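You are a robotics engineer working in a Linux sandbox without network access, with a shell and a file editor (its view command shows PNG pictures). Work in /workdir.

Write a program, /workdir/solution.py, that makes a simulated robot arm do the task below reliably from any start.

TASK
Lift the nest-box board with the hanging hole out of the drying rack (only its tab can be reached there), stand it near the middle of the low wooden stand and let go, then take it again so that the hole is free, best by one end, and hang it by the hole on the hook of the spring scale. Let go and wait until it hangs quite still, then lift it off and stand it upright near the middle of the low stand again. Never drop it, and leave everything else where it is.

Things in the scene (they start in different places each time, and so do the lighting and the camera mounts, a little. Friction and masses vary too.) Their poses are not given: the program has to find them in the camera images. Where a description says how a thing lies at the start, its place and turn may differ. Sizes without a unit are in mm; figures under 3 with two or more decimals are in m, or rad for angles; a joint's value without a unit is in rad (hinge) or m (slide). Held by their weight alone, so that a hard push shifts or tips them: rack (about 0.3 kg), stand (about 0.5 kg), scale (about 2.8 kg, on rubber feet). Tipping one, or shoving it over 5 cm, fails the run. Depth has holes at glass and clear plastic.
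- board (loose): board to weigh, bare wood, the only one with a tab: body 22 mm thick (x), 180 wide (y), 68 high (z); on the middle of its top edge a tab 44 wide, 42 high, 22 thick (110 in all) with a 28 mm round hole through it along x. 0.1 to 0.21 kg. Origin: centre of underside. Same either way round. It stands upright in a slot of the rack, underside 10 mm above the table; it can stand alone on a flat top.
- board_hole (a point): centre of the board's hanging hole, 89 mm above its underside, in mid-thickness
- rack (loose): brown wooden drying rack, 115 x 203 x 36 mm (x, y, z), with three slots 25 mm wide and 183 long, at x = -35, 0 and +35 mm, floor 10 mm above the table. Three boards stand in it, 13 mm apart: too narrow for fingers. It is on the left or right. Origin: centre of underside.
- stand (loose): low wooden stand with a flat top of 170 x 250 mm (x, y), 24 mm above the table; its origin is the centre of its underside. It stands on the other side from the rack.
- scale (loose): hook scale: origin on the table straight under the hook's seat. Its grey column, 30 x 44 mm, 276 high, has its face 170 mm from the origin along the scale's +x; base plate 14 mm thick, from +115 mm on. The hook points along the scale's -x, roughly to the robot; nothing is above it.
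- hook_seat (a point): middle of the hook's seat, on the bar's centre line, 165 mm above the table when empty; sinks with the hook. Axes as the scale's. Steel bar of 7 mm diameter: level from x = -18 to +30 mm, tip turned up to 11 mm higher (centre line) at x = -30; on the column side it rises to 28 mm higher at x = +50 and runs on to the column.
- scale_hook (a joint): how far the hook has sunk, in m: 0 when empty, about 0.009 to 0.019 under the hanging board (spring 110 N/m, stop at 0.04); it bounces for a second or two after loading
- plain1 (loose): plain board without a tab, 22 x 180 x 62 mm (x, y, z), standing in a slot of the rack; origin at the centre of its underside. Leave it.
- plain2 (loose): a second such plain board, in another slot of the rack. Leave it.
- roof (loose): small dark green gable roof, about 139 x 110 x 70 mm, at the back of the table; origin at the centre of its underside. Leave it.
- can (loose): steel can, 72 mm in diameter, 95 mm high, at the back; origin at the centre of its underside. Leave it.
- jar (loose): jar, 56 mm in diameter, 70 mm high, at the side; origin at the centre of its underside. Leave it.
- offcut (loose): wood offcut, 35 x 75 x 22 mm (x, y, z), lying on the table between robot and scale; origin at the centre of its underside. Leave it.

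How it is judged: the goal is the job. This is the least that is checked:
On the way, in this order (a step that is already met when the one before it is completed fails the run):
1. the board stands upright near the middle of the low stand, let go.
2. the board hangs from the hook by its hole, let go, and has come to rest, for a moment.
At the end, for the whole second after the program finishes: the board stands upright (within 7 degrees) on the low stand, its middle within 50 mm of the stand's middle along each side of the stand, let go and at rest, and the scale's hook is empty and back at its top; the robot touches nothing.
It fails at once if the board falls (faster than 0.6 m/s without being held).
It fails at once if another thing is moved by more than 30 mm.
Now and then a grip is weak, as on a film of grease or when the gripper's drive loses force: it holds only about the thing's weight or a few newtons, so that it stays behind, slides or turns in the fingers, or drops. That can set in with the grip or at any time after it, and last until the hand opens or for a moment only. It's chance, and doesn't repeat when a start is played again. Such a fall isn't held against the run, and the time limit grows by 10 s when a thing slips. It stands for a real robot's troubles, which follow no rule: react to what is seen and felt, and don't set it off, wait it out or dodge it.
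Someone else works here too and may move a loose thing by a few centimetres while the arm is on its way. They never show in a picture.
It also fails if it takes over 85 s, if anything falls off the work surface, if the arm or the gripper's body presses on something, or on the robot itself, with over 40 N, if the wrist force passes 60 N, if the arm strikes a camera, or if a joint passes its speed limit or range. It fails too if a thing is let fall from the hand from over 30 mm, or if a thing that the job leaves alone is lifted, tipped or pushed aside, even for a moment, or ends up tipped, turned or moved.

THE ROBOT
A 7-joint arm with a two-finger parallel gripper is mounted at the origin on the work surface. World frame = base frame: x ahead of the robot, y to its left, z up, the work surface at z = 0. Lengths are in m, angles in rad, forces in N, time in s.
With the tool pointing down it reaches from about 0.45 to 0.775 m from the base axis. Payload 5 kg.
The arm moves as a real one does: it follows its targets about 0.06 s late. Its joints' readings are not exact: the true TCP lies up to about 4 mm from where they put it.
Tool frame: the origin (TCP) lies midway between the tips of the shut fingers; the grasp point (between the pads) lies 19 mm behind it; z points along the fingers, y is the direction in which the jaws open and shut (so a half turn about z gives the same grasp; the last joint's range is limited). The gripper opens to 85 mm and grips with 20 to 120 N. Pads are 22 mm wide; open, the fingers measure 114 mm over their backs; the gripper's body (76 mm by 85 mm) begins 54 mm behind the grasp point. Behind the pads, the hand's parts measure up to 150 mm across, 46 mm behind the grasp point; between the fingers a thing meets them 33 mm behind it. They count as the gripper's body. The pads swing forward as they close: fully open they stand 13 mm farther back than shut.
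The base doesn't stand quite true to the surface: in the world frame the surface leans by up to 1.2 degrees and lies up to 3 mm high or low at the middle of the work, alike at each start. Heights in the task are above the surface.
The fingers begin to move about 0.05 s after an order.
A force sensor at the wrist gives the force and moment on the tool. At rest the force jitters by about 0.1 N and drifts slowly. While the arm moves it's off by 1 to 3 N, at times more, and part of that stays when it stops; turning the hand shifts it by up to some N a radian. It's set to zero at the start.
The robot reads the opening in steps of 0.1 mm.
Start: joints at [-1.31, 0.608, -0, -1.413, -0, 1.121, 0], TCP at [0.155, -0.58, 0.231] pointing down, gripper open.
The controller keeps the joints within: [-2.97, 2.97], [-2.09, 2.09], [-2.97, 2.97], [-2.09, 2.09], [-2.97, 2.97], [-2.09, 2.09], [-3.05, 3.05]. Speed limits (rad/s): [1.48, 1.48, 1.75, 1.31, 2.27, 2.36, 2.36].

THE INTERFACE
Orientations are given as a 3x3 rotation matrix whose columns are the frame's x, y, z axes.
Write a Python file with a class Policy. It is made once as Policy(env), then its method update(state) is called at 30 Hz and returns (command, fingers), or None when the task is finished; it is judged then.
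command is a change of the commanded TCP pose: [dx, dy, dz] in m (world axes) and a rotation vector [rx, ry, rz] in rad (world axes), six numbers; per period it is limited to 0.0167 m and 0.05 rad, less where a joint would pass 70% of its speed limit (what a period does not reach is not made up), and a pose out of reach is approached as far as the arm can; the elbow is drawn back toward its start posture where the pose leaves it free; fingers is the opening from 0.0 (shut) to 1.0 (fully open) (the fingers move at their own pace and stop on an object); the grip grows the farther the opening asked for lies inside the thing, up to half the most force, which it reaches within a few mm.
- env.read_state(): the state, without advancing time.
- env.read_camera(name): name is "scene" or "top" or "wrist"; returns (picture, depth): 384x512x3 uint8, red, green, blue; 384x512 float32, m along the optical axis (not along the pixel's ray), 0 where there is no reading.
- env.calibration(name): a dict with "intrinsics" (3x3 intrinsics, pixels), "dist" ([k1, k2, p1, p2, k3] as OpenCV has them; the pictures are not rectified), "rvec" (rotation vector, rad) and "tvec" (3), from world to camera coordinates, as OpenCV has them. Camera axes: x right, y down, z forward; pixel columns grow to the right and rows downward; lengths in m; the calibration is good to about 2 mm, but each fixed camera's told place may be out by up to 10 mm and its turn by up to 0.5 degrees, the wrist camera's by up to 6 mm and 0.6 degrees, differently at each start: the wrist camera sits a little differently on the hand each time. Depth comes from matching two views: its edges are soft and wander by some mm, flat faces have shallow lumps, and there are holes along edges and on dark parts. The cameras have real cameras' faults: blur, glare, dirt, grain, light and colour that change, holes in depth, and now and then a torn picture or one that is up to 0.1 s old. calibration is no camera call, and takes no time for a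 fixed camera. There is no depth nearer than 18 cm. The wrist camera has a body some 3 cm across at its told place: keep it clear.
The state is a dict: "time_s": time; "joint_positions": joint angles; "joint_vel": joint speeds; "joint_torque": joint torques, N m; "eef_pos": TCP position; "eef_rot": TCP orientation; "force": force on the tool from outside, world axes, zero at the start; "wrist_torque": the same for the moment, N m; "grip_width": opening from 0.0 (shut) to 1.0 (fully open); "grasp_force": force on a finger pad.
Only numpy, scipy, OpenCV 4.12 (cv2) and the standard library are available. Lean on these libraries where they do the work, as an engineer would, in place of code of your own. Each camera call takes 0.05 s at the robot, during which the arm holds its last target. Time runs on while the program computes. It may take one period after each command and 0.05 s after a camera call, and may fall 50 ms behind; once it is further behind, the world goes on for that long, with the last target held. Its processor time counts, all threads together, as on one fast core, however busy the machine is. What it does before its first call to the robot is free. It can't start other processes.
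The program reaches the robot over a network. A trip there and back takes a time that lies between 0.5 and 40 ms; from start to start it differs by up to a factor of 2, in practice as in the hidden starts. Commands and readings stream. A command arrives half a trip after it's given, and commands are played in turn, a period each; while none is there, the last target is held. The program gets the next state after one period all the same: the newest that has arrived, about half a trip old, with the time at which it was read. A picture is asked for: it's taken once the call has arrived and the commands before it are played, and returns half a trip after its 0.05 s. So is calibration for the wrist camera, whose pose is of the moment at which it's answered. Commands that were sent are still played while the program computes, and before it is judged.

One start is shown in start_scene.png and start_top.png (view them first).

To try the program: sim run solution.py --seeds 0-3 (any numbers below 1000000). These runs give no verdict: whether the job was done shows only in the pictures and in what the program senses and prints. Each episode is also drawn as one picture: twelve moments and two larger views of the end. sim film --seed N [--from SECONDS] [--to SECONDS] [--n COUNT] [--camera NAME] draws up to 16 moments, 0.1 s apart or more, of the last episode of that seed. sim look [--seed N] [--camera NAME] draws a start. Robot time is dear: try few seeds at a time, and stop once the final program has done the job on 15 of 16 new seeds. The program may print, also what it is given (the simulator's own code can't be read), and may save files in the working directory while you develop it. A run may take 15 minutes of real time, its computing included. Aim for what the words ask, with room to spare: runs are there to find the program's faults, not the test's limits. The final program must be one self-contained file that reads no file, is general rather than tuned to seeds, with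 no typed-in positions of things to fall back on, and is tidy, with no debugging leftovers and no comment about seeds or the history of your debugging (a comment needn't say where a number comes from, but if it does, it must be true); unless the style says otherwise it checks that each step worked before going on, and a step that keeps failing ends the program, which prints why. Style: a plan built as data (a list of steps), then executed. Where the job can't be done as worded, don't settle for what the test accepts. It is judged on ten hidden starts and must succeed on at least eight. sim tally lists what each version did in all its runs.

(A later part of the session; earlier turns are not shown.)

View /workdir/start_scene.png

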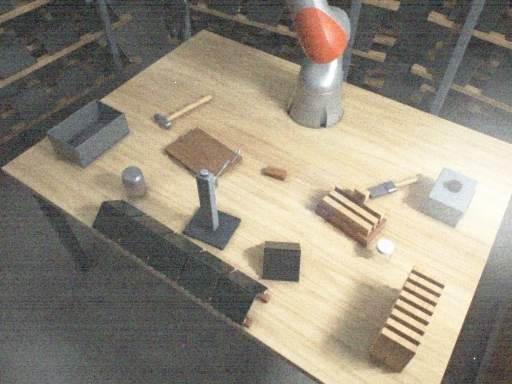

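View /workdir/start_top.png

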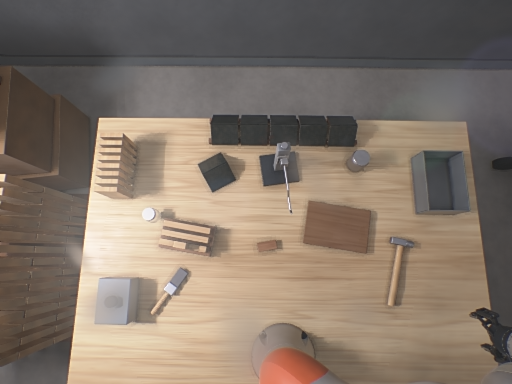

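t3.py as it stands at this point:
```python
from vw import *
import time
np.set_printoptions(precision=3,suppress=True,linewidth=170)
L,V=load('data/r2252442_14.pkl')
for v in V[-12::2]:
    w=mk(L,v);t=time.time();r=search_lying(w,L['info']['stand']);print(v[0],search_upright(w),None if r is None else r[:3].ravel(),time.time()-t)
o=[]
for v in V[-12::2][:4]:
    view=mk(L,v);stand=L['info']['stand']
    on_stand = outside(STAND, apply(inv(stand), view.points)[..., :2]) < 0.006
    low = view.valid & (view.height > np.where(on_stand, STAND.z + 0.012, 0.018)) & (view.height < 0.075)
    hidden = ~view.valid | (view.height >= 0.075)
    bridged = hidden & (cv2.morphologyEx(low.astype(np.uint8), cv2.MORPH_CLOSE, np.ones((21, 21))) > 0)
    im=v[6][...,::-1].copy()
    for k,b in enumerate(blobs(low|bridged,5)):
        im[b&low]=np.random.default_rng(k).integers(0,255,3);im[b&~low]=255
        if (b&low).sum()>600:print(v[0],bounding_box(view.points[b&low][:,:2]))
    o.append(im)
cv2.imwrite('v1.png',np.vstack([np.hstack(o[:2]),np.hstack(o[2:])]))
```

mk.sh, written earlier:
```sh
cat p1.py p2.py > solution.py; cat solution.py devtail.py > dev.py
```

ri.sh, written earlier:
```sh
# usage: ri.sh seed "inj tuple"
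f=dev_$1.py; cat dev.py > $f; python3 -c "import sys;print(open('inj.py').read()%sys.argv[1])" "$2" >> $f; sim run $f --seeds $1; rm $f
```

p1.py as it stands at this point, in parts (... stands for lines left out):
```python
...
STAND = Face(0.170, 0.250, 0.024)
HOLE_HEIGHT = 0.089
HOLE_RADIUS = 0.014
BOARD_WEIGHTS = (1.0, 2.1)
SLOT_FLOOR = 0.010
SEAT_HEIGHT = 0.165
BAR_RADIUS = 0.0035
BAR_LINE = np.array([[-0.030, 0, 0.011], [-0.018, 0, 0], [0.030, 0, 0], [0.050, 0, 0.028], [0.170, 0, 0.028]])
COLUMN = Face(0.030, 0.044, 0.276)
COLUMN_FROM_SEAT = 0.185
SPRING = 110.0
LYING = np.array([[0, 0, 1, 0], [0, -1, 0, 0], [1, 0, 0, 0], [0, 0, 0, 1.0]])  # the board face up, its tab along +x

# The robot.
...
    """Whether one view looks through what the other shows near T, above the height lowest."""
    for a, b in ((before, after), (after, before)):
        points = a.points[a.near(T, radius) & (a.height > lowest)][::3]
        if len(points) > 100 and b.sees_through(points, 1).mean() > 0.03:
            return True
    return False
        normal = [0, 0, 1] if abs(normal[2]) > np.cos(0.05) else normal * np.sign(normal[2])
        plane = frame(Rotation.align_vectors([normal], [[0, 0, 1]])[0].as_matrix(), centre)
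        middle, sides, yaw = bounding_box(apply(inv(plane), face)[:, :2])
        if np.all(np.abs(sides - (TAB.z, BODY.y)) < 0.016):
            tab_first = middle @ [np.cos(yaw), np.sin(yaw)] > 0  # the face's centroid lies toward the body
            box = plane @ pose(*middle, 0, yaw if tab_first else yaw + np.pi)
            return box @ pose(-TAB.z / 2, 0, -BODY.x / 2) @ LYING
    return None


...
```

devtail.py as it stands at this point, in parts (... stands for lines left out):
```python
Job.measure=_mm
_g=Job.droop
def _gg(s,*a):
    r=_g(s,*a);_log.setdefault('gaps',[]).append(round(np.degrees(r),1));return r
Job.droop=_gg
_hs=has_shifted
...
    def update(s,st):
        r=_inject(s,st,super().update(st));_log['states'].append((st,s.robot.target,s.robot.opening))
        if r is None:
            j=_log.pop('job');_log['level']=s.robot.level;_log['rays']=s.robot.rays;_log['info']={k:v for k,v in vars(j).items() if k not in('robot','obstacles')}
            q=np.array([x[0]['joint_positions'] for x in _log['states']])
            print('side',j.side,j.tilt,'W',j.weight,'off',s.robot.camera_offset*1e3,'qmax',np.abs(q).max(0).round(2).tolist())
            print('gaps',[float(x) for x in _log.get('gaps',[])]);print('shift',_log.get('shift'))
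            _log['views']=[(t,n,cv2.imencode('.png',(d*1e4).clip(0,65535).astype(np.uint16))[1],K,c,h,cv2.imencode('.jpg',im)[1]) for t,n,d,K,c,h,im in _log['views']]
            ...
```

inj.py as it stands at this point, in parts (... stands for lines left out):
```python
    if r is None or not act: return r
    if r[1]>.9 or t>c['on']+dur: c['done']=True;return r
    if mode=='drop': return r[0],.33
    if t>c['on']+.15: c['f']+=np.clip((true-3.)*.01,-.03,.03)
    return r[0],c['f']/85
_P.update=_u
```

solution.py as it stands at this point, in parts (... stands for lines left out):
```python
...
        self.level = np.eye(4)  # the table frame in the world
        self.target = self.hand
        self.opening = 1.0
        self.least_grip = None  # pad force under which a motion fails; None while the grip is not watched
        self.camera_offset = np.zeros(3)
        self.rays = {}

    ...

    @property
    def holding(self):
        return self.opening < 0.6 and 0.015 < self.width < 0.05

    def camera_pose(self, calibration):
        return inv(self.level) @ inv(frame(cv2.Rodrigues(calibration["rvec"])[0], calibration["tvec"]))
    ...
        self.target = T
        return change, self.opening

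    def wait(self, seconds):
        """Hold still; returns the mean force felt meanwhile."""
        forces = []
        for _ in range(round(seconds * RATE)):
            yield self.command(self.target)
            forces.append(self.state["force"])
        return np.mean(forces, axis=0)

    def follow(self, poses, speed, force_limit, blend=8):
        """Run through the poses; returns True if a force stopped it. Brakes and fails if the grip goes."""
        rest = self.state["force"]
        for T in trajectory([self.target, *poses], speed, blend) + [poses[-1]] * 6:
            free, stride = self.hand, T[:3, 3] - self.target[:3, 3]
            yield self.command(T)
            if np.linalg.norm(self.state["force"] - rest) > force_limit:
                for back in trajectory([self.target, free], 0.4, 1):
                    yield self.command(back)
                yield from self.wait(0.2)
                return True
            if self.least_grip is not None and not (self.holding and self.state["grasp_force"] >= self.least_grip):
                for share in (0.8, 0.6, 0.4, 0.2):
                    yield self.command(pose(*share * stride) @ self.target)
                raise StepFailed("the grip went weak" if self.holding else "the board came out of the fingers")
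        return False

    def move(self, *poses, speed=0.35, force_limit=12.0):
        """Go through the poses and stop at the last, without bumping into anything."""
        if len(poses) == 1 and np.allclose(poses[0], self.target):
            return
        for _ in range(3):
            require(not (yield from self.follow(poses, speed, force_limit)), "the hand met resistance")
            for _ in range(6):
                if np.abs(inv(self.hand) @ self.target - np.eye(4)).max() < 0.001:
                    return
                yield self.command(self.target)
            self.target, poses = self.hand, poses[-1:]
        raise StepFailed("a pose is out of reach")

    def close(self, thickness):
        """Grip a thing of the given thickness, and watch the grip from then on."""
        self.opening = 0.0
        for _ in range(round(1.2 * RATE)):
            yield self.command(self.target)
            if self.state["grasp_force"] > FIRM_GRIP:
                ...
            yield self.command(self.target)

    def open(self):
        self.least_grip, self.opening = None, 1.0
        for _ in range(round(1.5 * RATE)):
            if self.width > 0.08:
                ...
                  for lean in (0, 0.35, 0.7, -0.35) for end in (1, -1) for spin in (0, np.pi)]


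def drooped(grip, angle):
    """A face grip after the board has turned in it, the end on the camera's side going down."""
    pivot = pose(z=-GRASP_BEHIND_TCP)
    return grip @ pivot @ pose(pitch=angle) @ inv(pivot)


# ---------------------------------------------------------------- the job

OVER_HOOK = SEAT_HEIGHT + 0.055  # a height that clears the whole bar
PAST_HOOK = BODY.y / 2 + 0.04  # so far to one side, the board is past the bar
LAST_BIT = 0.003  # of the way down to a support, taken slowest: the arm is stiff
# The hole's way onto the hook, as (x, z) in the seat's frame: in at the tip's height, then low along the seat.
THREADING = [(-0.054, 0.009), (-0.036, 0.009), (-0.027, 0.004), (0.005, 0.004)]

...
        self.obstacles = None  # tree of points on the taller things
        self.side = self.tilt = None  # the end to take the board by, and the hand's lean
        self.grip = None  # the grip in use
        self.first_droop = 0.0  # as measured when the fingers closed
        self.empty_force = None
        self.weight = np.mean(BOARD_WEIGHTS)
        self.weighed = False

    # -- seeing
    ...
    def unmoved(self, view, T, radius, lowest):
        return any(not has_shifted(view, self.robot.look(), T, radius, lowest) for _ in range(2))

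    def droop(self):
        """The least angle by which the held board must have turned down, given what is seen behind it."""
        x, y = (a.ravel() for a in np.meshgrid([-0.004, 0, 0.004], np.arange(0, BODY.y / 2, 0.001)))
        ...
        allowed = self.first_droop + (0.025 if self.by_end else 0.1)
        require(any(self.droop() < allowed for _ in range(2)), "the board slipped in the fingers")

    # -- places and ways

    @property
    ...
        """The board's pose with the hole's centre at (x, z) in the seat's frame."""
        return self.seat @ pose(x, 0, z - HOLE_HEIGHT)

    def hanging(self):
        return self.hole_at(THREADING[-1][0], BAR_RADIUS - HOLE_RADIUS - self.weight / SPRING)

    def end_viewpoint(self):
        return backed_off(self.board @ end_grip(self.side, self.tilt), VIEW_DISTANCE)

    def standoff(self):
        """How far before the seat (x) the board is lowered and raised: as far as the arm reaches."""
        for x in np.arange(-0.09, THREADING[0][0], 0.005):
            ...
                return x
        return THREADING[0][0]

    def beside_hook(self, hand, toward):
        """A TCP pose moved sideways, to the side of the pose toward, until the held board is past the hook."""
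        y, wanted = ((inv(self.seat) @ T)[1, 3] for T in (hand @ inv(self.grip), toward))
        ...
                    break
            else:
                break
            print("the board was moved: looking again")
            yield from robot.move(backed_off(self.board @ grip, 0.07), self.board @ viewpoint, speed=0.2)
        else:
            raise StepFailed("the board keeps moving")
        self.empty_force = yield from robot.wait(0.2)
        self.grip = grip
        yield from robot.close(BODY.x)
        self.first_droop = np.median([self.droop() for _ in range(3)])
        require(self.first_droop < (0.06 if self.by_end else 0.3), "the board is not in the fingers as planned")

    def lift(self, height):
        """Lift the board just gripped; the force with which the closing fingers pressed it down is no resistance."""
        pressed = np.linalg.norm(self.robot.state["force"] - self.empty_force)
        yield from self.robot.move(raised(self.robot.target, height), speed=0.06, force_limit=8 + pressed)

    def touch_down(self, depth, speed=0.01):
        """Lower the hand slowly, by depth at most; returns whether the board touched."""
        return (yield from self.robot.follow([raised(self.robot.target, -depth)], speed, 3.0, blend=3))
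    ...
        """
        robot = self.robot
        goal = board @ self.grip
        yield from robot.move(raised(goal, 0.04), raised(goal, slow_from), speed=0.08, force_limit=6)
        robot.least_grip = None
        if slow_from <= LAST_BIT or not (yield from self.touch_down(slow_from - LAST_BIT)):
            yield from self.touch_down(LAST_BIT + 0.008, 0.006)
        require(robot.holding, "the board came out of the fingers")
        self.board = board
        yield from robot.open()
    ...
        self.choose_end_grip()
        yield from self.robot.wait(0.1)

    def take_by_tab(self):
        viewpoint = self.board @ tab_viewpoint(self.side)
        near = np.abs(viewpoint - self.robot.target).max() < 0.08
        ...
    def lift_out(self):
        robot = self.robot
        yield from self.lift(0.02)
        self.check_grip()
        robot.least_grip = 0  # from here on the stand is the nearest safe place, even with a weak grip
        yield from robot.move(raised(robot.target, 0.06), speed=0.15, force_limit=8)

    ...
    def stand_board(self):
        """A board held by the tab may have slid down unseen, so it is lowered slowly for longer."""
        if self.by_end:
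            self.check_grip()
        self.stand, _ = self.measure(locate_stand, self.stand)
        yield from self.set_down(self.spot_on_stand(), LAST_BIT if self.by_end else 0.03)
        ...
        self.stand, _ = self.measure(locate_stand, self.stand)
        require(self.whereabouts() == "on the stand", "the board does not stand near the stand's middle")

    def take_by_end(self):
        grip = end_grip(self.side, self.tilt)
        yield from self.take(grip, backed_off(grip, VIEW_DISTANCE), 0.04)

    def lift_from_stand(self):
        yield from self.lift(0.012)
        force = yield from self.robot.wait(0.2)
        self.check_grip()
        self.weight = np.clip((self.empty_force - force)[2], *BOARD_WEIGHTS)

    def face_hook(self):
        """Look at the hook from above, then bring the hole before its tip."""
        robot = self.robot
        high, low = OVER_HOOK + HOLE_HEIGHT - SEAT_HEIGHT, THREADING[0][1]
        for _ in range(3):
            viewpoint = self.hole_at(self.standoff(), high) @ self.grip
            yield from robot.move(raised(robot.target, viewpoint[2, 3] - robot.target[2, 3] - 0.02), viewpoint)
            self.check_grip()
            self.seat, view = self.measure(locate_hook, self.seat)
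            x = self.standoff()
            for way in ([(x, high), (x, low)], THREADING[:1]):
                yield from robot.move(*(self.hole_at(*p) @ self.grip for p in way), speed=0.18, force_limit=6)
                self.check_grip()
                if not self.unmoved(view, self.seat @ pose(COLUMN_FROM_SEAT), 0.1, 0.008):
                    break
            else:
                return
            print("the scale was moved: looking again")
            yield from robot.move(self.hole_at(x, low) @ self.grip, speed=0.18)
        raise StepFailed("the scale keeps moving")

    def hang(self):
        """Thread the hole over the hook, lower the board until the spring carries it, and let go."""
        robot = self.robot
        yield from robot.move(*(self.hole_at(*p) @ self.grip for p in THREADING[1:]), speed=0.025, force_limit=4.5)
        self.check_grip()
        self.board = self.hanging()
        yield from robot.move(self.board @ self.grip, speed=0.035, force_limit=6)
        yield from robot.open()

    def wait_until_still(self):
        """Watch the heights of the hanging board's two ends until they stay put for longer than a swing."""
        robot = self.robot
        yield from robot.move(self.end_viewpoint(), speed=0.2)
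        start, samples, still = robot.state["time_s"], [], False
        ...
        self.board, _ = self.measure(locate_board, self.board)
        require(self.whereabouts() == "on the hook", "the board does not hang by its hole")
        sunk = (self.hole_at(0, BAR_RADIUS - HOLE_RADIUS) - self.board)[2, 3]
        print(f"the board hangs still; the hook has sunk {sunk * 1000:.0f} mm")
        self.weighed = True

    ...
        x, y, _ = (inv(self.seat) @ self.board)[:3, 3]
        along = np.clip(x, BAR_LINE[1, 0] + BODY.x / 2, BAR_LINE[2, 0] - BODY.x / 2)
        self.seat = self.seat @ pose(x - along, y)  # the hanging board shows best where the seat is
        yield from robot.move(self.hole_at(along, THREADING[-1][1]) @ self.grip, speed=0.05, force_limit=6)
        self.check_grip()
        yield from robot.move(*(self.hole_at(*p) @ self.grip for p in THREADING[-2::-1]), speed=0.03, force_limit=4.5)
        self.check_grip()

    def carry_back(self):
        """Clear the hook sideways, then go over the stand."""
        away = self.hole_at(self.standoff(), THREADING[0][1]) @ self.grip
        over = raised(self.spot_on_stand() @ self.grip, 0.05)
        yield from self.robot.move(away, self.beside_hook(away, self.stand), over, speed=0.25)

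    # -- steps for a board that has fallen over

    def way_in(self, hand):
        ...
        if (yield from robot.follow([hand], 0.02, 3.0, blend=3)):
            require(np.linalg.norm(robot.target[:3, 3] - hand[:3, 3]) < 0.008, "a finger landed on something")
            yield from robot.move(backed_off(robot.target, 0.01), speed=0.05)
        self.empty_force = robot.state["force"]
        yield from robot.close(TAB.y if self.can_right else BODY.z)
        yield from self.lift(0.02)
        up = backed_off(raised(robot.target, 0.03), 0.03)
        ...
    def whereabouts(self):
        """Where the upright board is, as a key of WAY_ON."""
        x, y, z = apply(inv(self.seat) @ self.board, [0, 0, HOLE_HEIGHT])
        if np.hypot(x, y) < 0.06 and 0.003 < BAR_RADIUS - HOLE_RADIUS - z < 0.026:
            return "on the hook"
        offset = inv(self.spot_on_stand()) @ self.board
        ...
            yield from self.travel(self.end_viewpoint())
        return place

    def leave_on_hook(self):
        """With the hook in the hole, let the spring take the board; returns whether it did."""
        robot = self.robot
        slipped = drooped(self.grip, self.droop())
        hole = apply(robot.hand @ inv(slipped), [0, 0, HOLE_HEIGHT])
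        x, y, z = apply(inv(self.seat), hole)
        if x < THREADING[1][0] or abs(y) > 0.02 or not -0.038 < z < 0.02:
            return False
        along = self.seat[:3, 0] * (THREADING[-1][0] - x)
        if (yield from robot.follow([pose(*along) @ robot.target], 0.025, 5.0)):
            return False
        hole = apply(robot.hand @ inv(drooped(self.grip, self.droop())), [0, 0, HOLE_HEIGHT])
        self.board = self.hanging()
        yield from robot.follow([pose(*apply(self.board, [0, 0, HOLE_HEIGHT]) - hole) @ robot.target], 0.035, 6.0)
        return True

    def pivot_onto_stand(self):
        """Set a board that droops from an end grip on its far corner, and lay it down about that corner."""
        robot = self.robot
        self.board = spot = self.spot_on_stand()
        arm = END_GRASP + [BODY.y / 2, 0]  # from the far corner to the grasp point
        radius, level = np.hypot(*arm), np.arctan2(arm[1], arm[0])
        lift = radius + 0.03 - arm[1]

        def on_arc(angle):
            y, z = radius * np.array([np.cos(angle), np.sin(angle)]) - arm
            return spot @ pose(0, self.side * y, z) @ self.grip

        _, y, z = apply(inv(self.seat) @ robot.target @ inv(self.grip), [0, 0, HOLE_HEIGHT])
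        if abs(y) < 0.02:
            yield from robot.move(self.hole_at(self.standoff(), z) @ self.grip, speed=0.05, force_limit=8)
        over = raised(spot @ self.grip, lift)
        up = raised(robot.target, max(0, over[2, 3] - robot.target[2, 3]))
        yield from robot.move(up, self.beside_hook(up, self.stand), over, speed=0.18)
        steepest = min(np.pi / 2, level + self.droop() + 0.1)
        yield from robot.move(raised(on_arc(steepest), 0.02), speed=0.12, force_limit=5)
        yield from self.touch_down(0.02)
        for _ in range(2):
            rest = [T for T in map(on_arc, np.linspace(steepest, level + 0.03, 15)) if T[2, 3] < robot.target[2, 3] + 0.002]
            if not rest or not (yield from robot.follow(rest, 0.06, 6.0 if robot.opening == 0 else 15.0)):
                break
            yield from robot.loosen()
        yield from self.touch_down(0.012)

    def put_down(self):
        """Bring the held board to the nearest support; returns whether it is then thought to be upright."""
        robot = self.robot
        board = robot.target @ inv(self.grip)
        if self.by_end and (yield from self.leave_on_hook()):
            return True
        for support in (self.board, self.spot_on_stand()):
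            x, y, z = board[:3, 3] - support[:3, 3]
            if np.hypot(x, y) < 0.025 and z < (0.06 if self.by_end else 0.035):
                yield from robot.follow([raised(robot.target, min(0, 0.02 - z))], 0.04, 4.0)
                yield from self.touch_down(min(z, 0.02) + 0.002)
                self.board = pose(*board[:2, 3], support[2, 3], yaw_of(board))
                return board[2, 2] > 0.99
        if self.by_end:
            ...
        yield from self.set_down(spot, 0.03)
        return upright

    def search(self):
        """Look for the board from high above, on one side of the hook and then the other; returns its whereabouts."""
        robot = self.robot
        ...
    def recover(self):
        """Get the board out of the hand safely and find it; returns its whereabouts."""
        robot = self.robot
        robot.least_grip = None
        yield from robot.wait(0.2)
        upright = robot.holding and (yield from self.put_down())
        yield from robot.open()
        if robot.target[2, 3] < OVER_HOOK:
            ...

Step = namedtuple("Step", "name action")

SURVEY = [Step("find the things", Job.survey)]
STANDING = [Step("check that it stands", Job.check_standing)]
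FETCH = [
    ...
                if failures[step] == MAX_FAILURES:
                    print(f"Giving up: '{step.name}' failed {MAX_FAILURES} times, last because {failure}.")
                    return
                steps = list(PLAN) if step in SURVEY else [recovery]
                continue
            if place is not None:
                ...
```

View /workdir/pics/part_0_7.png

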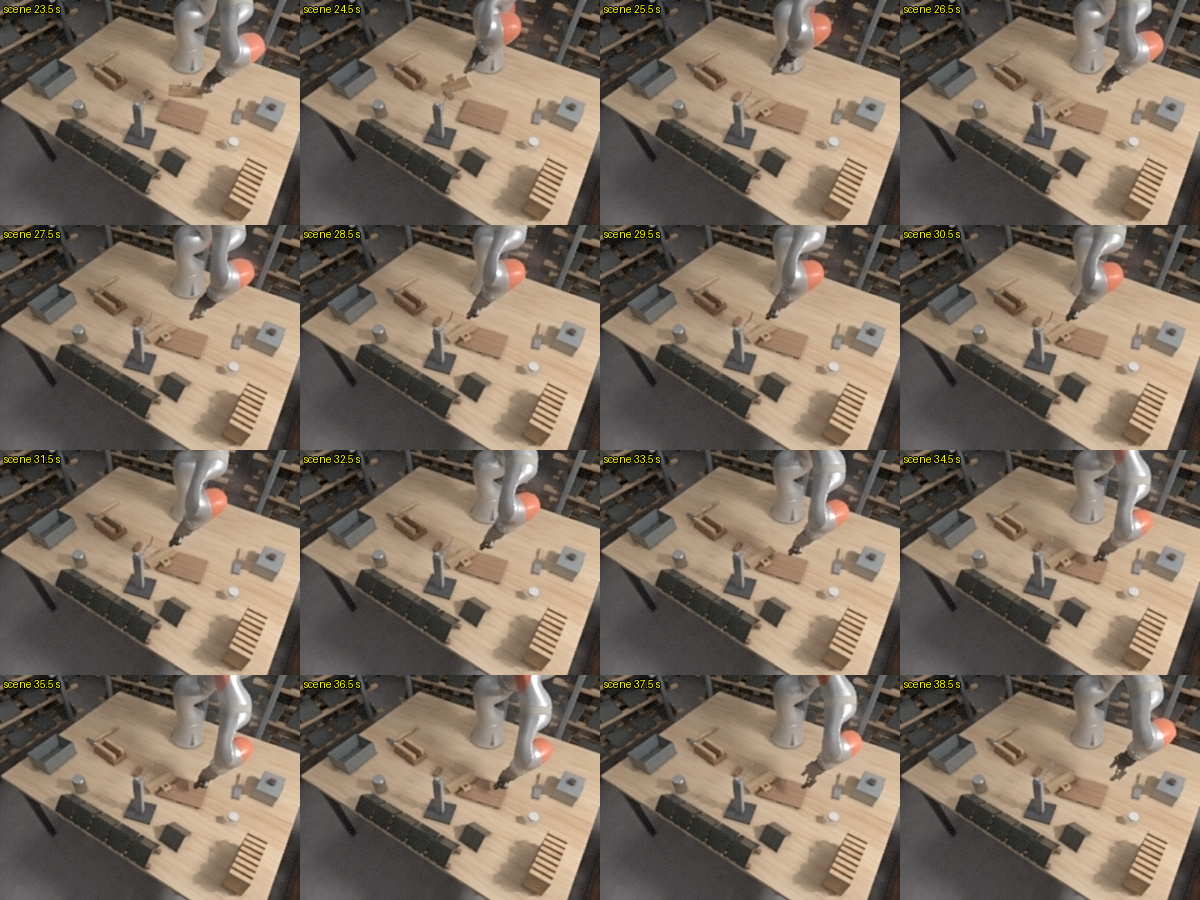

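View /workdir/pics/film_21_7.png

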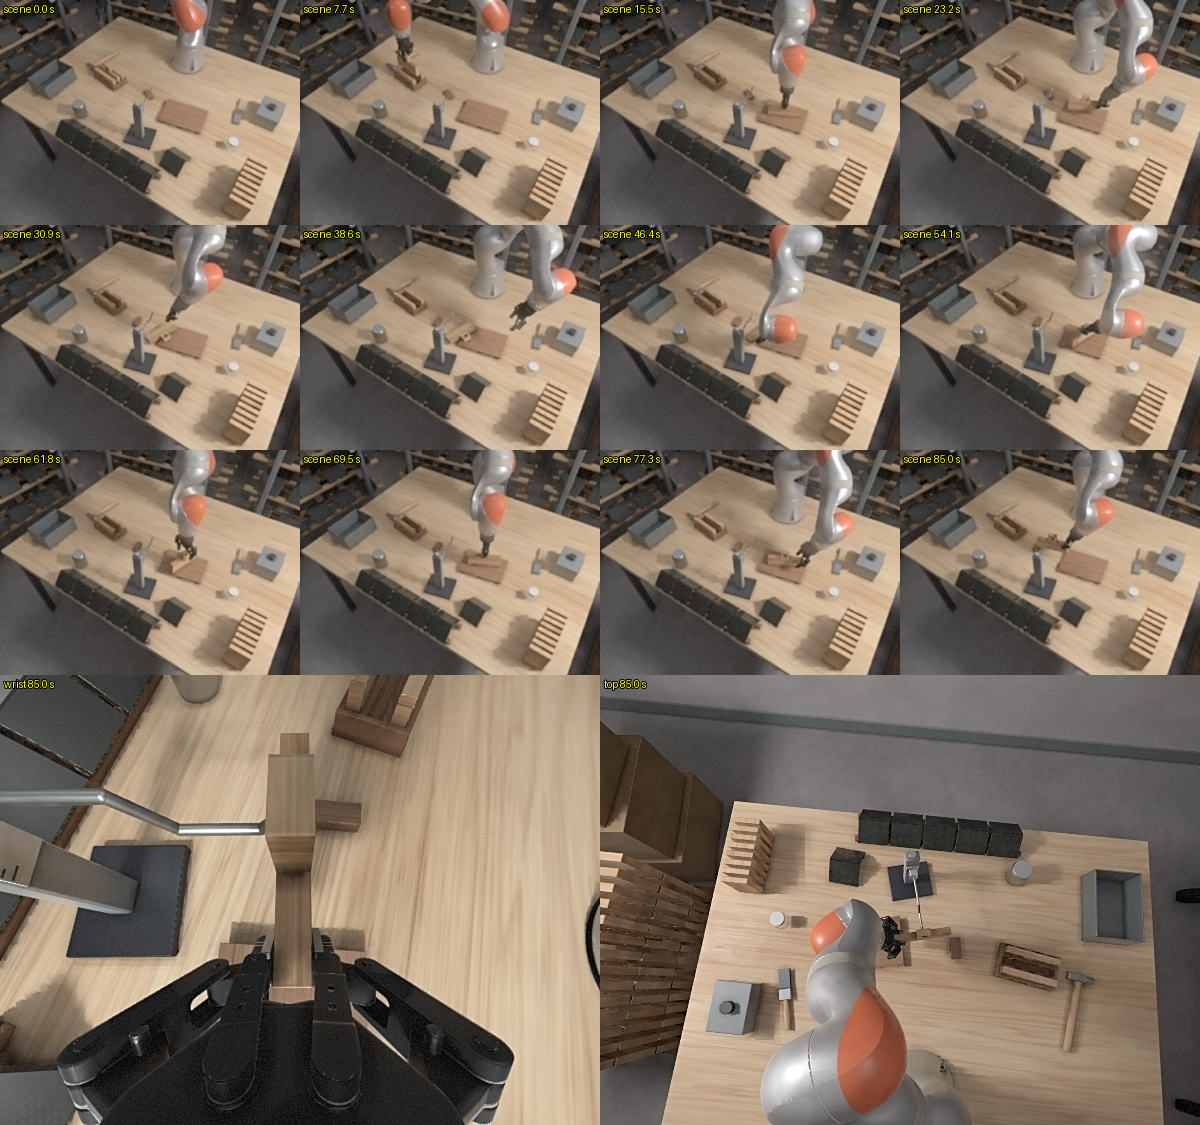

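```bash
cd /workdir; python3 - <<'E'
import pickle,numpy as np,cv2
im=np.full((1200,1500,3),255,np.uint8)
for k,(f,a) in enumerate((('r2251422_9',20),('r2251437_10',19),('r2251453_11',22),('r2251552_12',20))):
    L=pickle.load(open(f'data/{f}.pkl','rb'));S=[s[0] for s in L['states'] if a<s[0]['time_s']<a+30]
    t=np.array([s['time_s'] for s in S])-a;ty=np.array([s['eef_rot'][:,1]@s['wrist_torque'] for s in S]);fz=np.array([s['force'][2] for s in S]);g=np.array([s['grasp_force'] for s in S]);z=np.array([s['eef_pos'][2] for s in S])
    y0=150+300*k
    for d in range(-2,3):cv2.line(im,(0,y0+50*d),(1500,y0+50*d),(220,220,220))
    for v,c in(((ty-ty[0])*500,(0,0,255)),((fz-fz[0])*25,(255,0,0)),(g-140,(0,160,0)),(z*400-140,(0,0,0))):
        cv2.polylines(im,[np.c_[t*50,y0-np.clip(v,-148,148)].astype(np.int32)],False,c)
cv2.imwrite('v1.png',im)
E
```

View /workdir/v1.png

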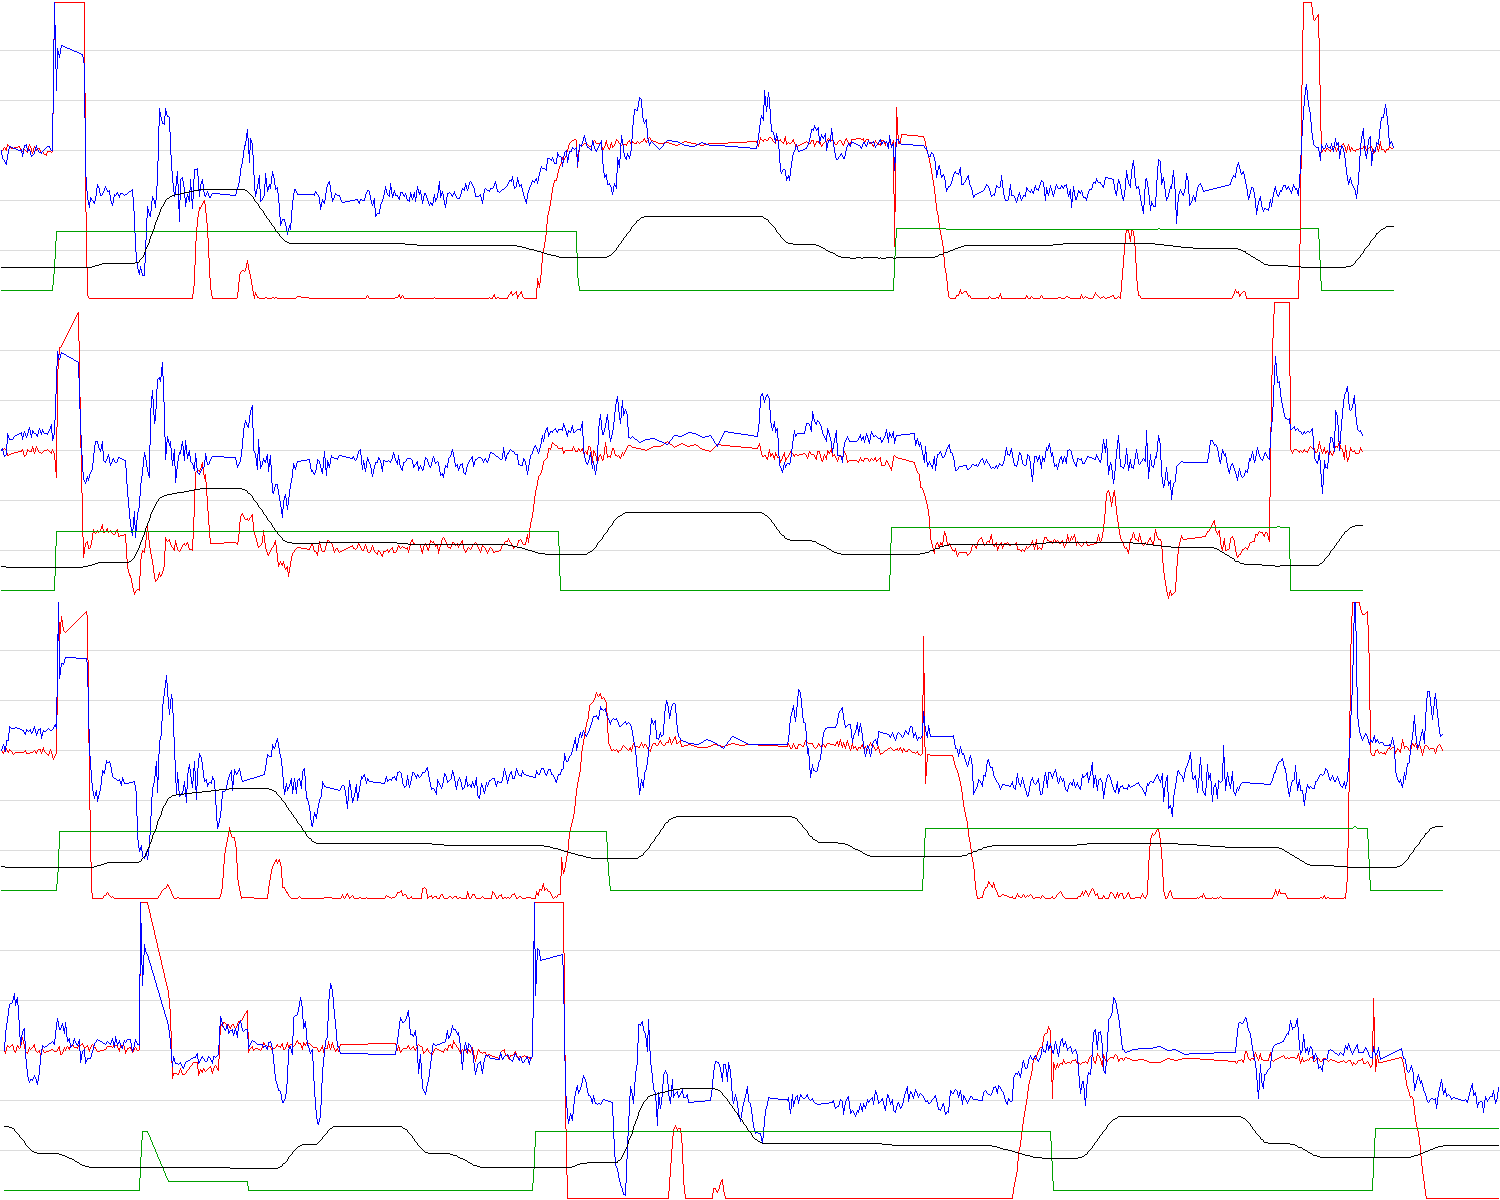

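```bash
cd /workdir; python3 - <<'E'
def rep(s,a,b):
    assert s.count(a)==1,(s.count(a),a);return s.replace(a,b)
def between(s,a,b,new):
    i=s.index(a);j=s.index(b,i);return s[:i]+new+s[j:]
s=open('p2.py').read()
s=rep(s,"        self.least_grip = None  # pad force under which a motion fails; None while the grip is not watched\n",
"""        self.least_grip = self.least_load = None  # pad force and load under which a motion fails, if watched
        self.empty_force, self.empty_moment = np.zeros(3), 0.0  # felt before the fingers last closed
""")
s=rep(s,'''        return self.opening < 0.6 and 0.015 < self.width < 0.05
''','''        return self.width > 0.015 and self.state["grasp_force"] > 0.1

    @property
    def moment(self):
        return self.state["eef_rot"][:, 1] @ self.state["wrist_torque"]

    @property
    def load(self):
        """Moment (N m) about the jaws' axis with which a board held by its end weighs on the hand."""
        return self.empty_moment - self.moment
''')
s=between(s,"    def wait(self","    def move(",'''    def wait(self, seconds):
        for _ in range(round(seconds * RATE)):
            yield self.command(self.target)

    def feel(self, reading):
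        """Hold still for a moment; returns the mean of reading()."""
        values = []
        for _ in range(6):
            yield self.command(self.target)
            values.append(reading())
        return np.mean(values, axis=0)

    def grip_fault(self, loads):
        if self.least_grip is not None and self.width < 0.015:
            return "the board came out of the fingers"
        if self.least_grip is not None and self.state["grasp_force"] < self.least_grip:
            return "the grip went weak"
        if self.least_load is not None and len(loads) >= 4 and max(loads[-4:]) < self.least_load:
            return "the board turned in the fingers"
        return None

    def follow(self, poses, speed, force_limit, blend=8, until=lambda: False):
        """Run through the poses; returns True if a force or until() stopped it. Brakes and fails if the grip goes."""
        rest, loads = self.state["force"], []
        for T in trajectory([self.target, *poses], speed, blend) + [poses[-1]] * 5:
            free, stride = self.hand, T[:3, 3] - self.target[:3, 3]
            yield self.command(T)
            if np.linalg.norm(self.state["force"] - rest) > force_limit or until():
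                for back in trajectory([self.target, free], 0.4, 1):  # the target runs ahead of the arm
                    yield self.command(back)
                yield from self.wait(0.2)
                return True
            loads.append(self.load)
            fault = self.grip_fault(loads)
            if fault:
                for share in (0.75, 0.5, 0.25):
                    yield self.command(pose(*share * stride) @ self.target)
                raise StepFailed(fault)
        return False

''')
s=rep(s,"def move(self, *poses, speed=0.35, force_limit=12.0):","def move(self, *poses, speed=0.35, force_limit=12.0, blend=8):")
s=rep(s,"self.follow(poses, speed, force_limit))","self.follow(poses, speed, force_limit, blend))")
s=rep(s,'''        self.opening = 0.0
        for _''','''        felt = yield from self.feel(lambda: np.r_[self.state["force"], self.moment])
        self.empty_force, self.empty_moment = felt[:3], felt[3]
        self.opening = 0.0
        for _''')
s=rep(s,"self.least_grip, self.opening = None, 1.0","self.least_grip = self.least_load = None\n        self.opening = 1.0")
s=between(s,"def drooped(","# ---------------------------------------------------------------- the job","")
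s=rep(s,'''        self.first_droop = 0.0  # as measured when the fingers closed
''','''        self.first_gap = 0.0  # far_end_gap when the fingers closed
        self.scale_view = None  # the picture in which the hook was last located
''')
s=rep(s,'''        self.empty_force = None
        self.weight = np.mean(BOARD_WEIGHTS)
''','')
s=between(s,"    def droop(self):","    # -- places and ways",'''    def far_end_gap(self):
        """By how much (m) the held board's far end, which is too near to have depth, falls short in the picture."""
        x, y = np.meshgrid([-0.004, 0, 0.004], np.arange(0.03, BODY.y / 2, 0.0005))
        line = np.c_[x.ravel(), -self.side * y.ravel(), np.full(x.size, BODY.z)]
        return self.robot.look().sees_through(apply(self.robot.hand @ inv(self.grip), line)).mean() * np.ptp(y)

    def check_grip(self):
        require(any(self.far_end_gap() < self.first_gap + 0.005 for _ in range(2)), "the board slipped in the fingers")

''')
s=between(s,"    def hanging(self):","    def end_viewpoint",'''    def hole_now(self):
        """Where the held board's hole is in the seat's frame, unless it has slipped."""
        return apply(inv(self.seat) @ self.robot.target @ inv(self.grip), [0, 0, HOLE_HEIGHT])

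''')
s=between(s,"    def standoff(self):","    def beside_hook",'''    def before_hook(self, z):
        """TCP pose of the end grip with the hole at height z, as far before the hook's tip as the arm reaches."""
        poses = [self.hole_at(x, z) @ end_grip(self.side, self.tilt) for x in np.linspace(-0.075, THREADING[0][0], 5)]
        return next((T for T in poses if reach_margin(T) > 0.004), poses[-1])

''')
s=rep(s,"# The hole's way onto",'''# Heights of the hole over the seat: with the board clear over the bar, and with it just higher than the stand.
# A board held by one end is carried low, so that if it turns in the fingers its far end lands before it can swing out.
HIGH = OVER_HOOK + HOLE_HEIGHT - SEAT_HEIGHT
LOW = STAND.z + 0.014 + HOLE_HEIGHT - SEAT_HEIGHT
# The hole's way onto''')
s=rep(s,"        self.empty_force = yield from robot.wait(0.2)\n","")
s=rep(s,'''        self.first_droop = np.median([self.droop() for _ in range(3)])
        require(self.first_droop < (0.06 if self.by_end else 0.3), "the board is not in the fingers as planned")
''','''        self.first_gap = min(self.far_end_gap() for _ in range(2))
        require(self.first_gap < 0.008, "the board is not in the fingers as planned")
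''')
s=rep(s,'''self.robot.state["force"] - self.empty_force)''','''self.robot.state["force"] - self.robot.empty_force)''')
s=rep(s,"    def touch_down(",'''    def watch_load(self):
        """Check that the whole board weighs on its end grip, and have the motions from here on watch that."""
        load = yield from self.robot.feel(lambda: self.robot.load)
        require(load > LEAST_BOARD_LOAD, "the hand does not feel the board's weight")
        self.check_grip()
        self.robot.least_load = 0.45 * load

    def lower_onto_hook(self):
        """Lower the hand until the spring carries the board; returns whether it does."""
        robot = self.robot
        robot.least_load = None
        x, _, z = self.hole_now()
        lowest = BAR_RADIUS - HOLE_RADIUS - MAX_SINKING
        yield from robot.follow([raised(robot.target, lowest - z)], 0.03, 6.0, blend=4, until=lambda: robot.load < 0.015)
        self.board = self.hole_at(x, np.clip(self.hole_now()[2], lowest + 0.008, lowest + 0.018))
        return (yield from robot.feel(lambda: robot.load)) < 0.05

    def touch_down(''')
s=rep(s,"        yield from robot.move(raised(goal, 0.04), raised(goal, slow_from), speed=0.08, force_limit=6)\n        robot.least_grip = None\n",
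"""        over = raised(goal, max(slow_from, robot.target[2, 3] - goal[2, 3] - 0.01))
        robot.least_load = None
        yield from robot.move(over, raised(goal, slow_from), speed=0.08, force_limit=6)
        robot.least_grip = None
""")
s=rep(s,"    def take_by_tab(self):",'''    def look_at_hook(self):
        """Locate the hook with the hand turned as it will be for the board, so that the camera's errors cancel."""
        for _ in range(2):
            choice = self.side, self.tilt
            yield from self.travel(self.before_hook(HIGH))
            self.seat, self.scale_view = self.measure(locate_hook, self.seat)
            self.choose_end_grip()
            if choice == (self.side, self.tilt):
                break

    def take_by_tab(self):''')
s=rep(s,"        self.check_grip()\n        robot.least_grip = 0","        robot.least_grip = 0")
s=between(s,"    def lift_from_stand(self):","    def wait_until_still",'''    def lift_from_stand(self):
        yield from self.lift(0.014)
        yield from self.watch_load()

    def face_hook(self):
        """Carry the board low to before the hook and raise the hole to its tip, checking that the scale is where it was."""
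        robot = self.robot
        for _ in range(3):
            entry = self.hole_at(*THREADING[0]) @ self.grip
            for way in ([self.before_hook(LOW)], [self.before_hook(THREADING[0][1]), entry]):
                yield from robot.move(*way, speed=0.18, force_limit=6, blend=14)
                self.check_grip()
                if not self.unmoved(self.scale_view, self.seat @ pose(COLUMN_FROM_SEAT), 0.1, 0.008):
                    break
            else:
                return
            print("         the scale was moved: looking again")
            yield from self.look_again_at_hook()
        raise StepFailed("the scale keeps moving")

    def look_again_at_hook(self):
        """Rise and come down again well to the side of the hook, with the board in hand."""
        robot = self.robot

        def aside(z):
            return pose(*self.seat[:3, 1] * self.side * 0.16) @ self.before_hook(z)

        yield from robot.move(aside(LOW), aside(HIGH), self.before_hook(HIGH), speed=0.25, blend=14)
        self.seat, self.scale_view = self.measure(locate_hook, self.seat)
        yield from robot.move(self.before_hook(HIGH), self.before_hook(LOW), speed=0.2, force_limit=6, blend=14)

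    def hang(self):
        robot = self.robot
        yield from robot.move(*(self.hole_at(*p) @ self.grip for p in THREADING[1:]), speed=0.028, force_limit=4.5)
        self.check_grip()
        require((yield from self.lower_onto_hook()), "the hook does not take the board's weight")
        yield from robot.open()

''')
s=rep(s,'''speed=0.05, force_limit=6)
        self.check_grip()
''','''speed=0.05, force_limit=6)
        yield from self.watch_load()
''')
s=rep(s,"THREADING[-2::-1]), speed=0.03,","THREADING[-2::-1]), speed=0.035,")
s=between(s,"    def carry_back(self):","    # -- steps for a board that",'''    def carry_back(self):
        yield from self.robot.move(self.before_hook(THREADING[0][1]), self.before_hook(LOW + 0.006),
                                   raised(self.spot_on_stand() @ self.grip, 0.02), speed=0.18, force_limit=6, blend=14)

''')
s=rep(s,'''        self.empty_force = robot.state["force"]
''','')
s=between(s,"    def leave_on_hook(self):","    def search(self):",'''    def leave_on_hook(self):
        """If the hook is in the hole, let the spring take the board; returns whether it did."""
        x, y, z = self.hole_now()
        if x < THREADING[1][0] or abs(y) > 0.02 or z > 0.02:
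            return False
        if (yield from self.robot.follow([self.hole_at(THREADING[-1][0], z) @ self.grip], 0.03, 5.0)):
            return False
        return (yield from self.lower_onto_hook())

    def press_down(self, goal):
        """Lower an end grip to goal. A board that droops is levelled by its support, if need be in a loosened grip."""
        robot = self.robot
        for force_limit in (6.0, 14.0):
            way = goal[2, 3] - robot.target[2, 3]
            stopped = way < -0.012 and (yield from robot.follow([raised(goal, 0.012)], 0.04, force_limit))
            if not (stopped or (yield from robot.follow([goal], 0.012, force_limit, blend=3))):
                return
            if robot.target[2, 3] < goal[2, 3] + 0.005:
                return
            yield from robot.loosen()

    def drag_to_stand(self):
        """Bring an end grip over the stand, hand first, so that a drooping far end trails and rides up its edge."""
        robot = self.robot
        _, y, z = self.hole_now()
        if abs(y) < 0.02:
            yield from robot.move(self.before_hook(z), speed=0.05, force_limit=8)
        if z > LOW + 0.015:
            yield from self.press_down(raised(robot.target, LOW - z))
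        over = raised(self.spot_on_stand() @ self.grip, 0.045)
        yield from robot.move(raised(robot.target, over[2, 3] - robot.target[2, 3]), over, speed=0.15, force_limit=8, blend=14)

    def put_down(self):
        """Bring the held board to the nearest support; returns whether it is then thought to be upright."""
        robot = self.robot
        held, spot = robot.target @ inv(self.grip), self.spot_on_stand()
        if self.by_end:
            if not (yield from self.leave_on_hook()):
                if np.hypot(*(held - spot)[:2, 3]) > 0.03:
                    yield from self.drag_to_stand()
                    held = spot
                self.board = raised(held, spot[2, 3] - held[2, 3])
                yield from self.press_down(self.board @ self.grip)
            return True
        upright = held[2, 2] > 0.99
        x, y, z = (held - self.board)[:3, 3]
        if np.hypot(x, y) < 0.01 and z < 0.035:
            yield from self.touch_down(max(z, 0) + 0.001)
            return upright
        if not upright:
            spot = frame(held[:3, :3], apply(self.stand, [0, 0, STAND.z + BODY.x / 2]))
        yield from self.travel(raised(spot @ self.grip, 0.05))
        yield from self.set_down(spot, 0.03)
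        return upright

''')
s=rep(s,'''        robot.least_grip = None
        yield from robot.wait(0.2)
        upright = robot.holding and (yield from self.put_down())
''','''        robot.least_grip, robot.least_load = 0, None
        yield from robot.wait(0.2)
        upright = robot.holding and (yield from self.put_down())
''')
s=rep(s,'''    def take_by_end(self):
''','''    def take_by_end(self):
        yield from self.robot.move(self.end_viewpoint())
''')
s=rep(s,'print("the board was moved','print("         the board was moved')
s=rep(s,'print(f"the board hangs','print(f"         the board hangs')
s=rep(s,'SURVEY = [Step("find the things", Job.survey)]','SURVEY = [Step("find the things", Job.survey), Step("look at the hook", Job.look_at_hook)]')
s=rep(s,"steps = list(PLAN) if step in SURVEY else [recovery]","steps = [step, *steps] if step in SURVEY else [recovery]")
s=rep(s,"and 0.003 < BAR_RADIUS - HOLE_RADIUS - z < 0.026:","and 0.003 < BAR_RADIUS - HOLE_RADIUS - z < MAX_SINKING:")
open('p2.py','w').write(s)
s=open('p1.py').read()
s=rep(s,"BOARD_WEIGHTS = (1.0, 2.1)\n","LEAST_BOARD_LOAD = 0.1  # N m: under what the lightest board, held by its end, puts on the wrist\n")
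s=rep(s,"SPRING = 110.0\n","MAX_SINKING = 0.026  # of the hook under a board, with some margin\n")
s=rep(s,'''        if np.all(np.abs(sides - (TAB.z, BODY.y)) < 0.016):
            tab_first = middle @ [np.cos(yaw), np.sin(yaw)] > 0  # the face's centroid lies toward the body
            box = plane @ pose(*middle, 0, yaw if tab_first else yaw + np.pi)
            return box @ pose(-TAB.z / 2, 0, -BODY.x / 2) @ LYING
''','''        if normal[2] < 0.9 or np.any(np.abs(sides - (TAB.z, BODY.y)) > 0.016):
            continue
        for heading in (yaw, yaw + np.pi):
            board = plane @ pose(*middle, 0, heading) @ pose(-TAB.z / 2, 0, -BODY.x / 2) @ LYING
            _, y, z = apply(inv(board), face).T
            if np.mean((z > BODY.z + 0.008) & (np.abs(y) > TAB.y / 2 + 0.008)) < 0.02 < np.mean(z > BODY.z + 0.008):
                return board
''')
s=rep(s,"if len(points) > 100 and b.sees_through(points, 1).mean() > 0.03:","if b.sees_through(points, 1).sum() > max(30, 0.03 * len(points)):")
open('p1.py','w').write(s)
s=open('devtail.py').read()
s=s.replace("Job.droop","Job.far_end_gap").replace("round(np.degrees(r),1)","round(r*1e3,1)").replace("'W',j.weight,","").replace("('robot','obstacles')","('robot','obstacles','scale_view')")
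open('devtail.py','w').write(s)
s=open('inj.py').read()
s=s.replace("    if t>c['on']+.15: c['f']+=np.clip((true-3.)*.01,-.03,.03)\n","    if t>c['on']+.2 and true<.05 and c['f']<21.: c['done']=True;return r\n    if t>c['on']+.2: c['f']+=np.clip((true-4.)*.004,-.02,.02) if true>.05 else -.2\n    if int(t*30)%%30==0:builtins.print('      pad',round(t,1),round(true,1),round(c['f'],2))\n").replace("f=21.6","f=21.2")
open('inj.py','w').write(s)
E
sh mk.sh; python3 t3.py | head -6; sh ri.sh 7 "('bring it before the hook',1.0,'weak',99)" | grep -v '^shift'; sim run dev.py --seeds 9,10
```

```text
25.1167 None [-0.127  0.016  0.992  0.452 -0.001 -1.     0.016 -0.004  0.992  0.001  0.127  0.008] 0.05658292770385742
26.45 None [-0.127  0.003  0.992  0.452 -0.006 -1.     0.002 -0.011  0.992 -0.005  0.127  0.008] 0.0460505485534668
27.775 None [-0.126  0.025  0.992  0.452 -0.003 -1.     0.025 -0.005  0.992 -0.     0.126  0.008] 0.13734745979309082
28.9667 None [-0.125 -0.002  0.992  0.452 -0.004 -1.    -0.003 -0.011  0.992 -0.004  0.125  0.008] 0.04439973831176758
30.3 None [-0.128  0.014  0.992  0.452 -0.003 -1.     0.014 -0.003  0.992 -0.001  0.128  0.008] 0.04520392417907715
31.4417 None [-0.127  0.012  0.992  0.452 -0.007 -1.     0.011 -0.011  0.992 -0.005  0.128  0.008] 0.04577469825744629
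seed 7: ran (66.77 s, 1.66 s of it while the program computed)
  peaks (forces smoothed over 0.04 s; joint_speed as a share of its limit): {'wrist_N': 16.87, 'joint_speed': 0.69}
  printed:
      0.0 s  find the things
      0.7 s  look at the hook
          locate_hook [519.7  39.7 163.4  14.5] guess [523.   40.6 165.   17.5]
      3.9 s  take the board by its tab
          locate_board [ 425.8 -342.     8.3   -9.5] guess [ 430.8 -342.1   10.    -7.4]
      9.7 s  lift it out
     11.5 s  carry it to the stand
     14.2 s  stand it
          locate_stand [449.2 217.7  -1.4  10.9] guess [453.4 223.5   0.   11.5]
     21.0 s  check that it stands
          locate_board [450.  218.2  22.9  25.6] guess [449.2 217.7  22.6  25.9]
          locate_stand [449.9 215.6  -1.   10.7] guess [449.2 217.7  -1.4  10.9]
     21.0 s  take it by one end
          locate_board [450.3 218.1  22.9  25.8] guess [450.  218.2  22.9  25.6]
     25.3 s  lift it from the stand
     26.4 s  bring it before the hook
       >>> inject weak 27.4083
          pad 28.0 34.4 21.44
             failed: the grip went weak
     28.2 s  put the board down and find it
          pad 29.0 2.3 21.82
          pad 30.0 4.0 21.77
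          pad 31.0 4.1 21.77
          pad 32.0 4.0 21.78
             the board is on the stand
     34.2 s  check that it stands
          locate_board [451.1 215.9  22.9  26.2] guess [449.9 215.6  23.   25.6]
          locate_stand [449.9 215.5  -1.   10.7] guess [449.9 215.6  -1.   10.7]
     34.8 s  take it by one end
          locate_board [450.9 215.7  22.9  26. ] guess [451.1 215.9  22.9  26.2]
     39.3 s  lift it from the stand
     40.4 s  bring it before the hook
     43.5 s  hang it
     48.5 s  wait until it hangs still
          locate_board [525.   41.6  50.7  14.8] guess [524.5  41.   52.8  14.5]
             the board hangs still; the hook has sunk 13 mm
     50.8 s  take it again
          locate_board [524.9  41.2  50.7  14.4] guess [525.   41.6  50.7  14.8]
     55.0 s  lift it off
     58.7 s  carry it back
     60.9 s  stand it again
          locate_stand [450.4 216.1  -0.8  10.6] guess [449.9 215.5  -1.   10.7]
     64.4 s  check that it stands
          locate_board [451.1 217.   22.8  25.4] guess [450.4 216.1  23.2  25.6]
          locate_stand [449.8 215.6  -1.   10.7] guess [450.4 216.1  -0.8  10.6]
    Done: the board was weighed and stands on the stand.
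    side 1.0 0.52 off [1.6 1.7 2.2] qmax [1.31, 0.85, 0.38, 1.98, 0.65, 1.13, 2.29]
    gaps [0.0, 0.0, 0.0, 0.0, 0.0, 0.0, 0.0, 0.3, 0.5, 0.3, 0.2, 1.2, 0.8, 0.8, 0.8, 1.2]
    shift [[0.2, 0.0], [0.0, 0.0], [0.1, 0.0], [0.0, -1], [0.0, 0.0], [0.0, -1], [0.4, 0.1], [0.5, 0.0], [0.2, 1.6], [0.4, -1]]
    data/r2257835_15.pkl
seed 7 drawn, picture: /workdir/pics/film_23_7.png
1 run
seed 9: ran (53.31 s, 1.92 s of it while the program computed)
  peaks (forces smoothed over 0.04 s; joint_speed as a share of its limit): {'wrist_N': 16.09, 'joint_speed': 0.69}; upsets: ['stand was moved 22 mm at 13.5 s']
  printed:
      0.0 s  find the things
      0.6 s  look at the hook
          locate_hook [548.5   8.5 164.4  -6.2] guess [566.4   8.5 165.   -5.9]
      3.9 s  take the board by its tab
          locate_board [398.5 280.8   8.6   5.3] guess [411.4 283.2  10.    6.2]
      9.4 s  lift it out
     11.2 s  carry it to the stand
     13.8 s  stand it
          locate_stand [ 416.5 -284.5   -0.9  -15.3] guess [ 453.  -272.     0.   -13.8]
     20.9 s  check that it stands
          locate_board [ 416.2 -285.5   26.   -34.1] guess [ 416.5 -284.5   23.1  -34.3]
          locate_stand [ 418.5 -283.2    2.   -15.2] guess [ 416.5 -284.5   -0.9  -15.3]
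     20.9 s  take it by one end
          locate_board [ 416.2 -285.7   26.   -34.4] guess [ 416.2 -285.5   26.   -34.1]
     25.4 s  lift it from the stand
     26.4 s  bring it before the hook
     30.1 s  hang it
     34.9 s  wait until it hangs still
          locate_board [552.6   7.9  54.5  -6.5] guess [553.4   7.9  56.5  -6.2]
             the board hangs still; the hook has sunk 10 mm
     37.3 s  take it again
          locate_board [552.7   7.7  54.5  -6.5] guess [552.6   7.9  54.5  -6.5]
     41.4 s  lift it off
     45.0 s  carry it back
     47.7 s  stand it again
          locate_stand [ 417.9 -283.4    1.2  -15.3] guess [ 418.5 -283.2    2.   -15.2]
     51.0 s  check that it stands
          locate_board [ 417.4 -283.5   26.   -34.3] guess [ 417.9 -283.4   25.2  -34.1]
          locate_stand [ 418.4 -283.1    2.   -15.3] guess [ 417.9 -283.4    1.2  -15.3]
    Done: the board was weighed and stands on the stand.
    side -1.0 0.52 off [ 1.5 -2.5  2.4] qmax [1.31, 0.86, 0.58, 1.88, 0.48, 1.14, 2.33]
    gaps [0.0, 0.0, 0.2, 0.2, 0.2, 0.2, 0.3, 0.3, 1.0, 1.5, 1.5, 2.0, 1.5]
    shift [[0.3, 0.0], [0.0, -1], [0.0, 0.0], [0.0, -1], [0.5, 0.0], [0.7, 0.0], [0.0, 0.0], [0.1, -1]]
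    data/r2258541_16.pkl
seed 10: ran (57.7 s, 1.37 s of it while the program computed)
  peaks (forces smoothed over 0.04 s; joint_speed as a share of its limit): {'wrist_N': 12.85, 'joint_speed': 0.67}
  printed:
      0.0 s  find the things
      0.6 s  look at the hook
          locate_hook [477.8 150.7 163.  -17.2] guess [484.2 151.5 165.  -14.8]
      4.0 s  take the board by its tab
          locate_board [564.2 336.4   4.9 -12.7] guess [562.8 341.3  10.  -12.1]
      9.5 s  lift it out
     11.3 s  carry it to the stand
     14.3 s  stand it
          locate_stand [ 565.4 -233.1   -2.8   11.2] guess [ 570.8 -226.3    0.     9.7]
     20.8 s  check that it stands
          locate_board [ 565.9 -233.9   22.9  -22.1] guess [ 565.4 -233.1   21.2  -22.4]
          locate_stand [ 565.1 -235.3   -1.6   11.5] guess [ 565.4 -233.1   -2.8   11.2]
     20.8 s  take it by one end
          locate_board [ 566.  -233.8   22.8  -22.4] guess [ 565.9 -233.9   22.9  -22.1]
     25.1 s  lift it from the stand
     26.2 s  bring it before the hook
             failed: the hand met resistance
     28.1 s  put the board down and find it
             the board is on the stand
     34.4 s  check that it stands
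          locate_board [ 565.9 -236.    22.8  -22.4] guess [ 565.1 -235.3   22.4  -22.6]
          locate_stand [ 565.2 -235.2   -1.6   11.4] guess [ 565.1 -235.3   -1.6   11.5]
     34.9 s  take it by one end
          locate_board [ 566.1 -235.7   22.9  -22.7] guess [ 565.9 -236.    22.8  -22.4]
     39.1 s  lift it from the stand
     40.1 s  bring it before the hook
             failed: the hand met resistance
     42.1 s  put the board down and find it
             the board is on the stand
     48.4 s  check that it stands
          locate_board [ 565.7 -235.3   22.8  -22.8] guess [ 565.2 -235.2   22.4  -22.6]
          locate_stand [ 565.1 -235.4   -1.6   11.4] guess [ 565.2 -235.2   -1.6   11.4]
     49.0 s  take it by one end
          locate_board [ 565.7 -235.3   22.9  -23.1] guess [ 565.7 -235.3   22.8  -22.8]
     53.1 s  lift it from the stand
     54.2 s  bring it before the hook
             failed: the hand met resistance
    Giving up: 'bring it before the hook' failed 3 times, last because the hand met resistance.
    side 1.0 0.52 off [ 4.9  3.8 -1.3] qmax [1.31, 1.01, 0.25, 1.76, 0.38, 1.52, 2.65]
    gaps [0.0, 0.0, 0.0, 0.0, 0.0, 0.0, 0.0, 0.0, 0.0, 0.0, 0.0]
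    shift [[0.2, 0.0], [0.0, 0.0], [0.0, 0.0], [0.0, -1], [0.0, 1.2], [0.0, -1], [0.0, 0.0], [0.0, -1]]
    data/r2258554_17.pkl
seed 9 drawn, picture: /workdir/pics/film_25_9.png
seed 10 drawn, picture: /workdir/pics/film_25_10.png
2 run
```

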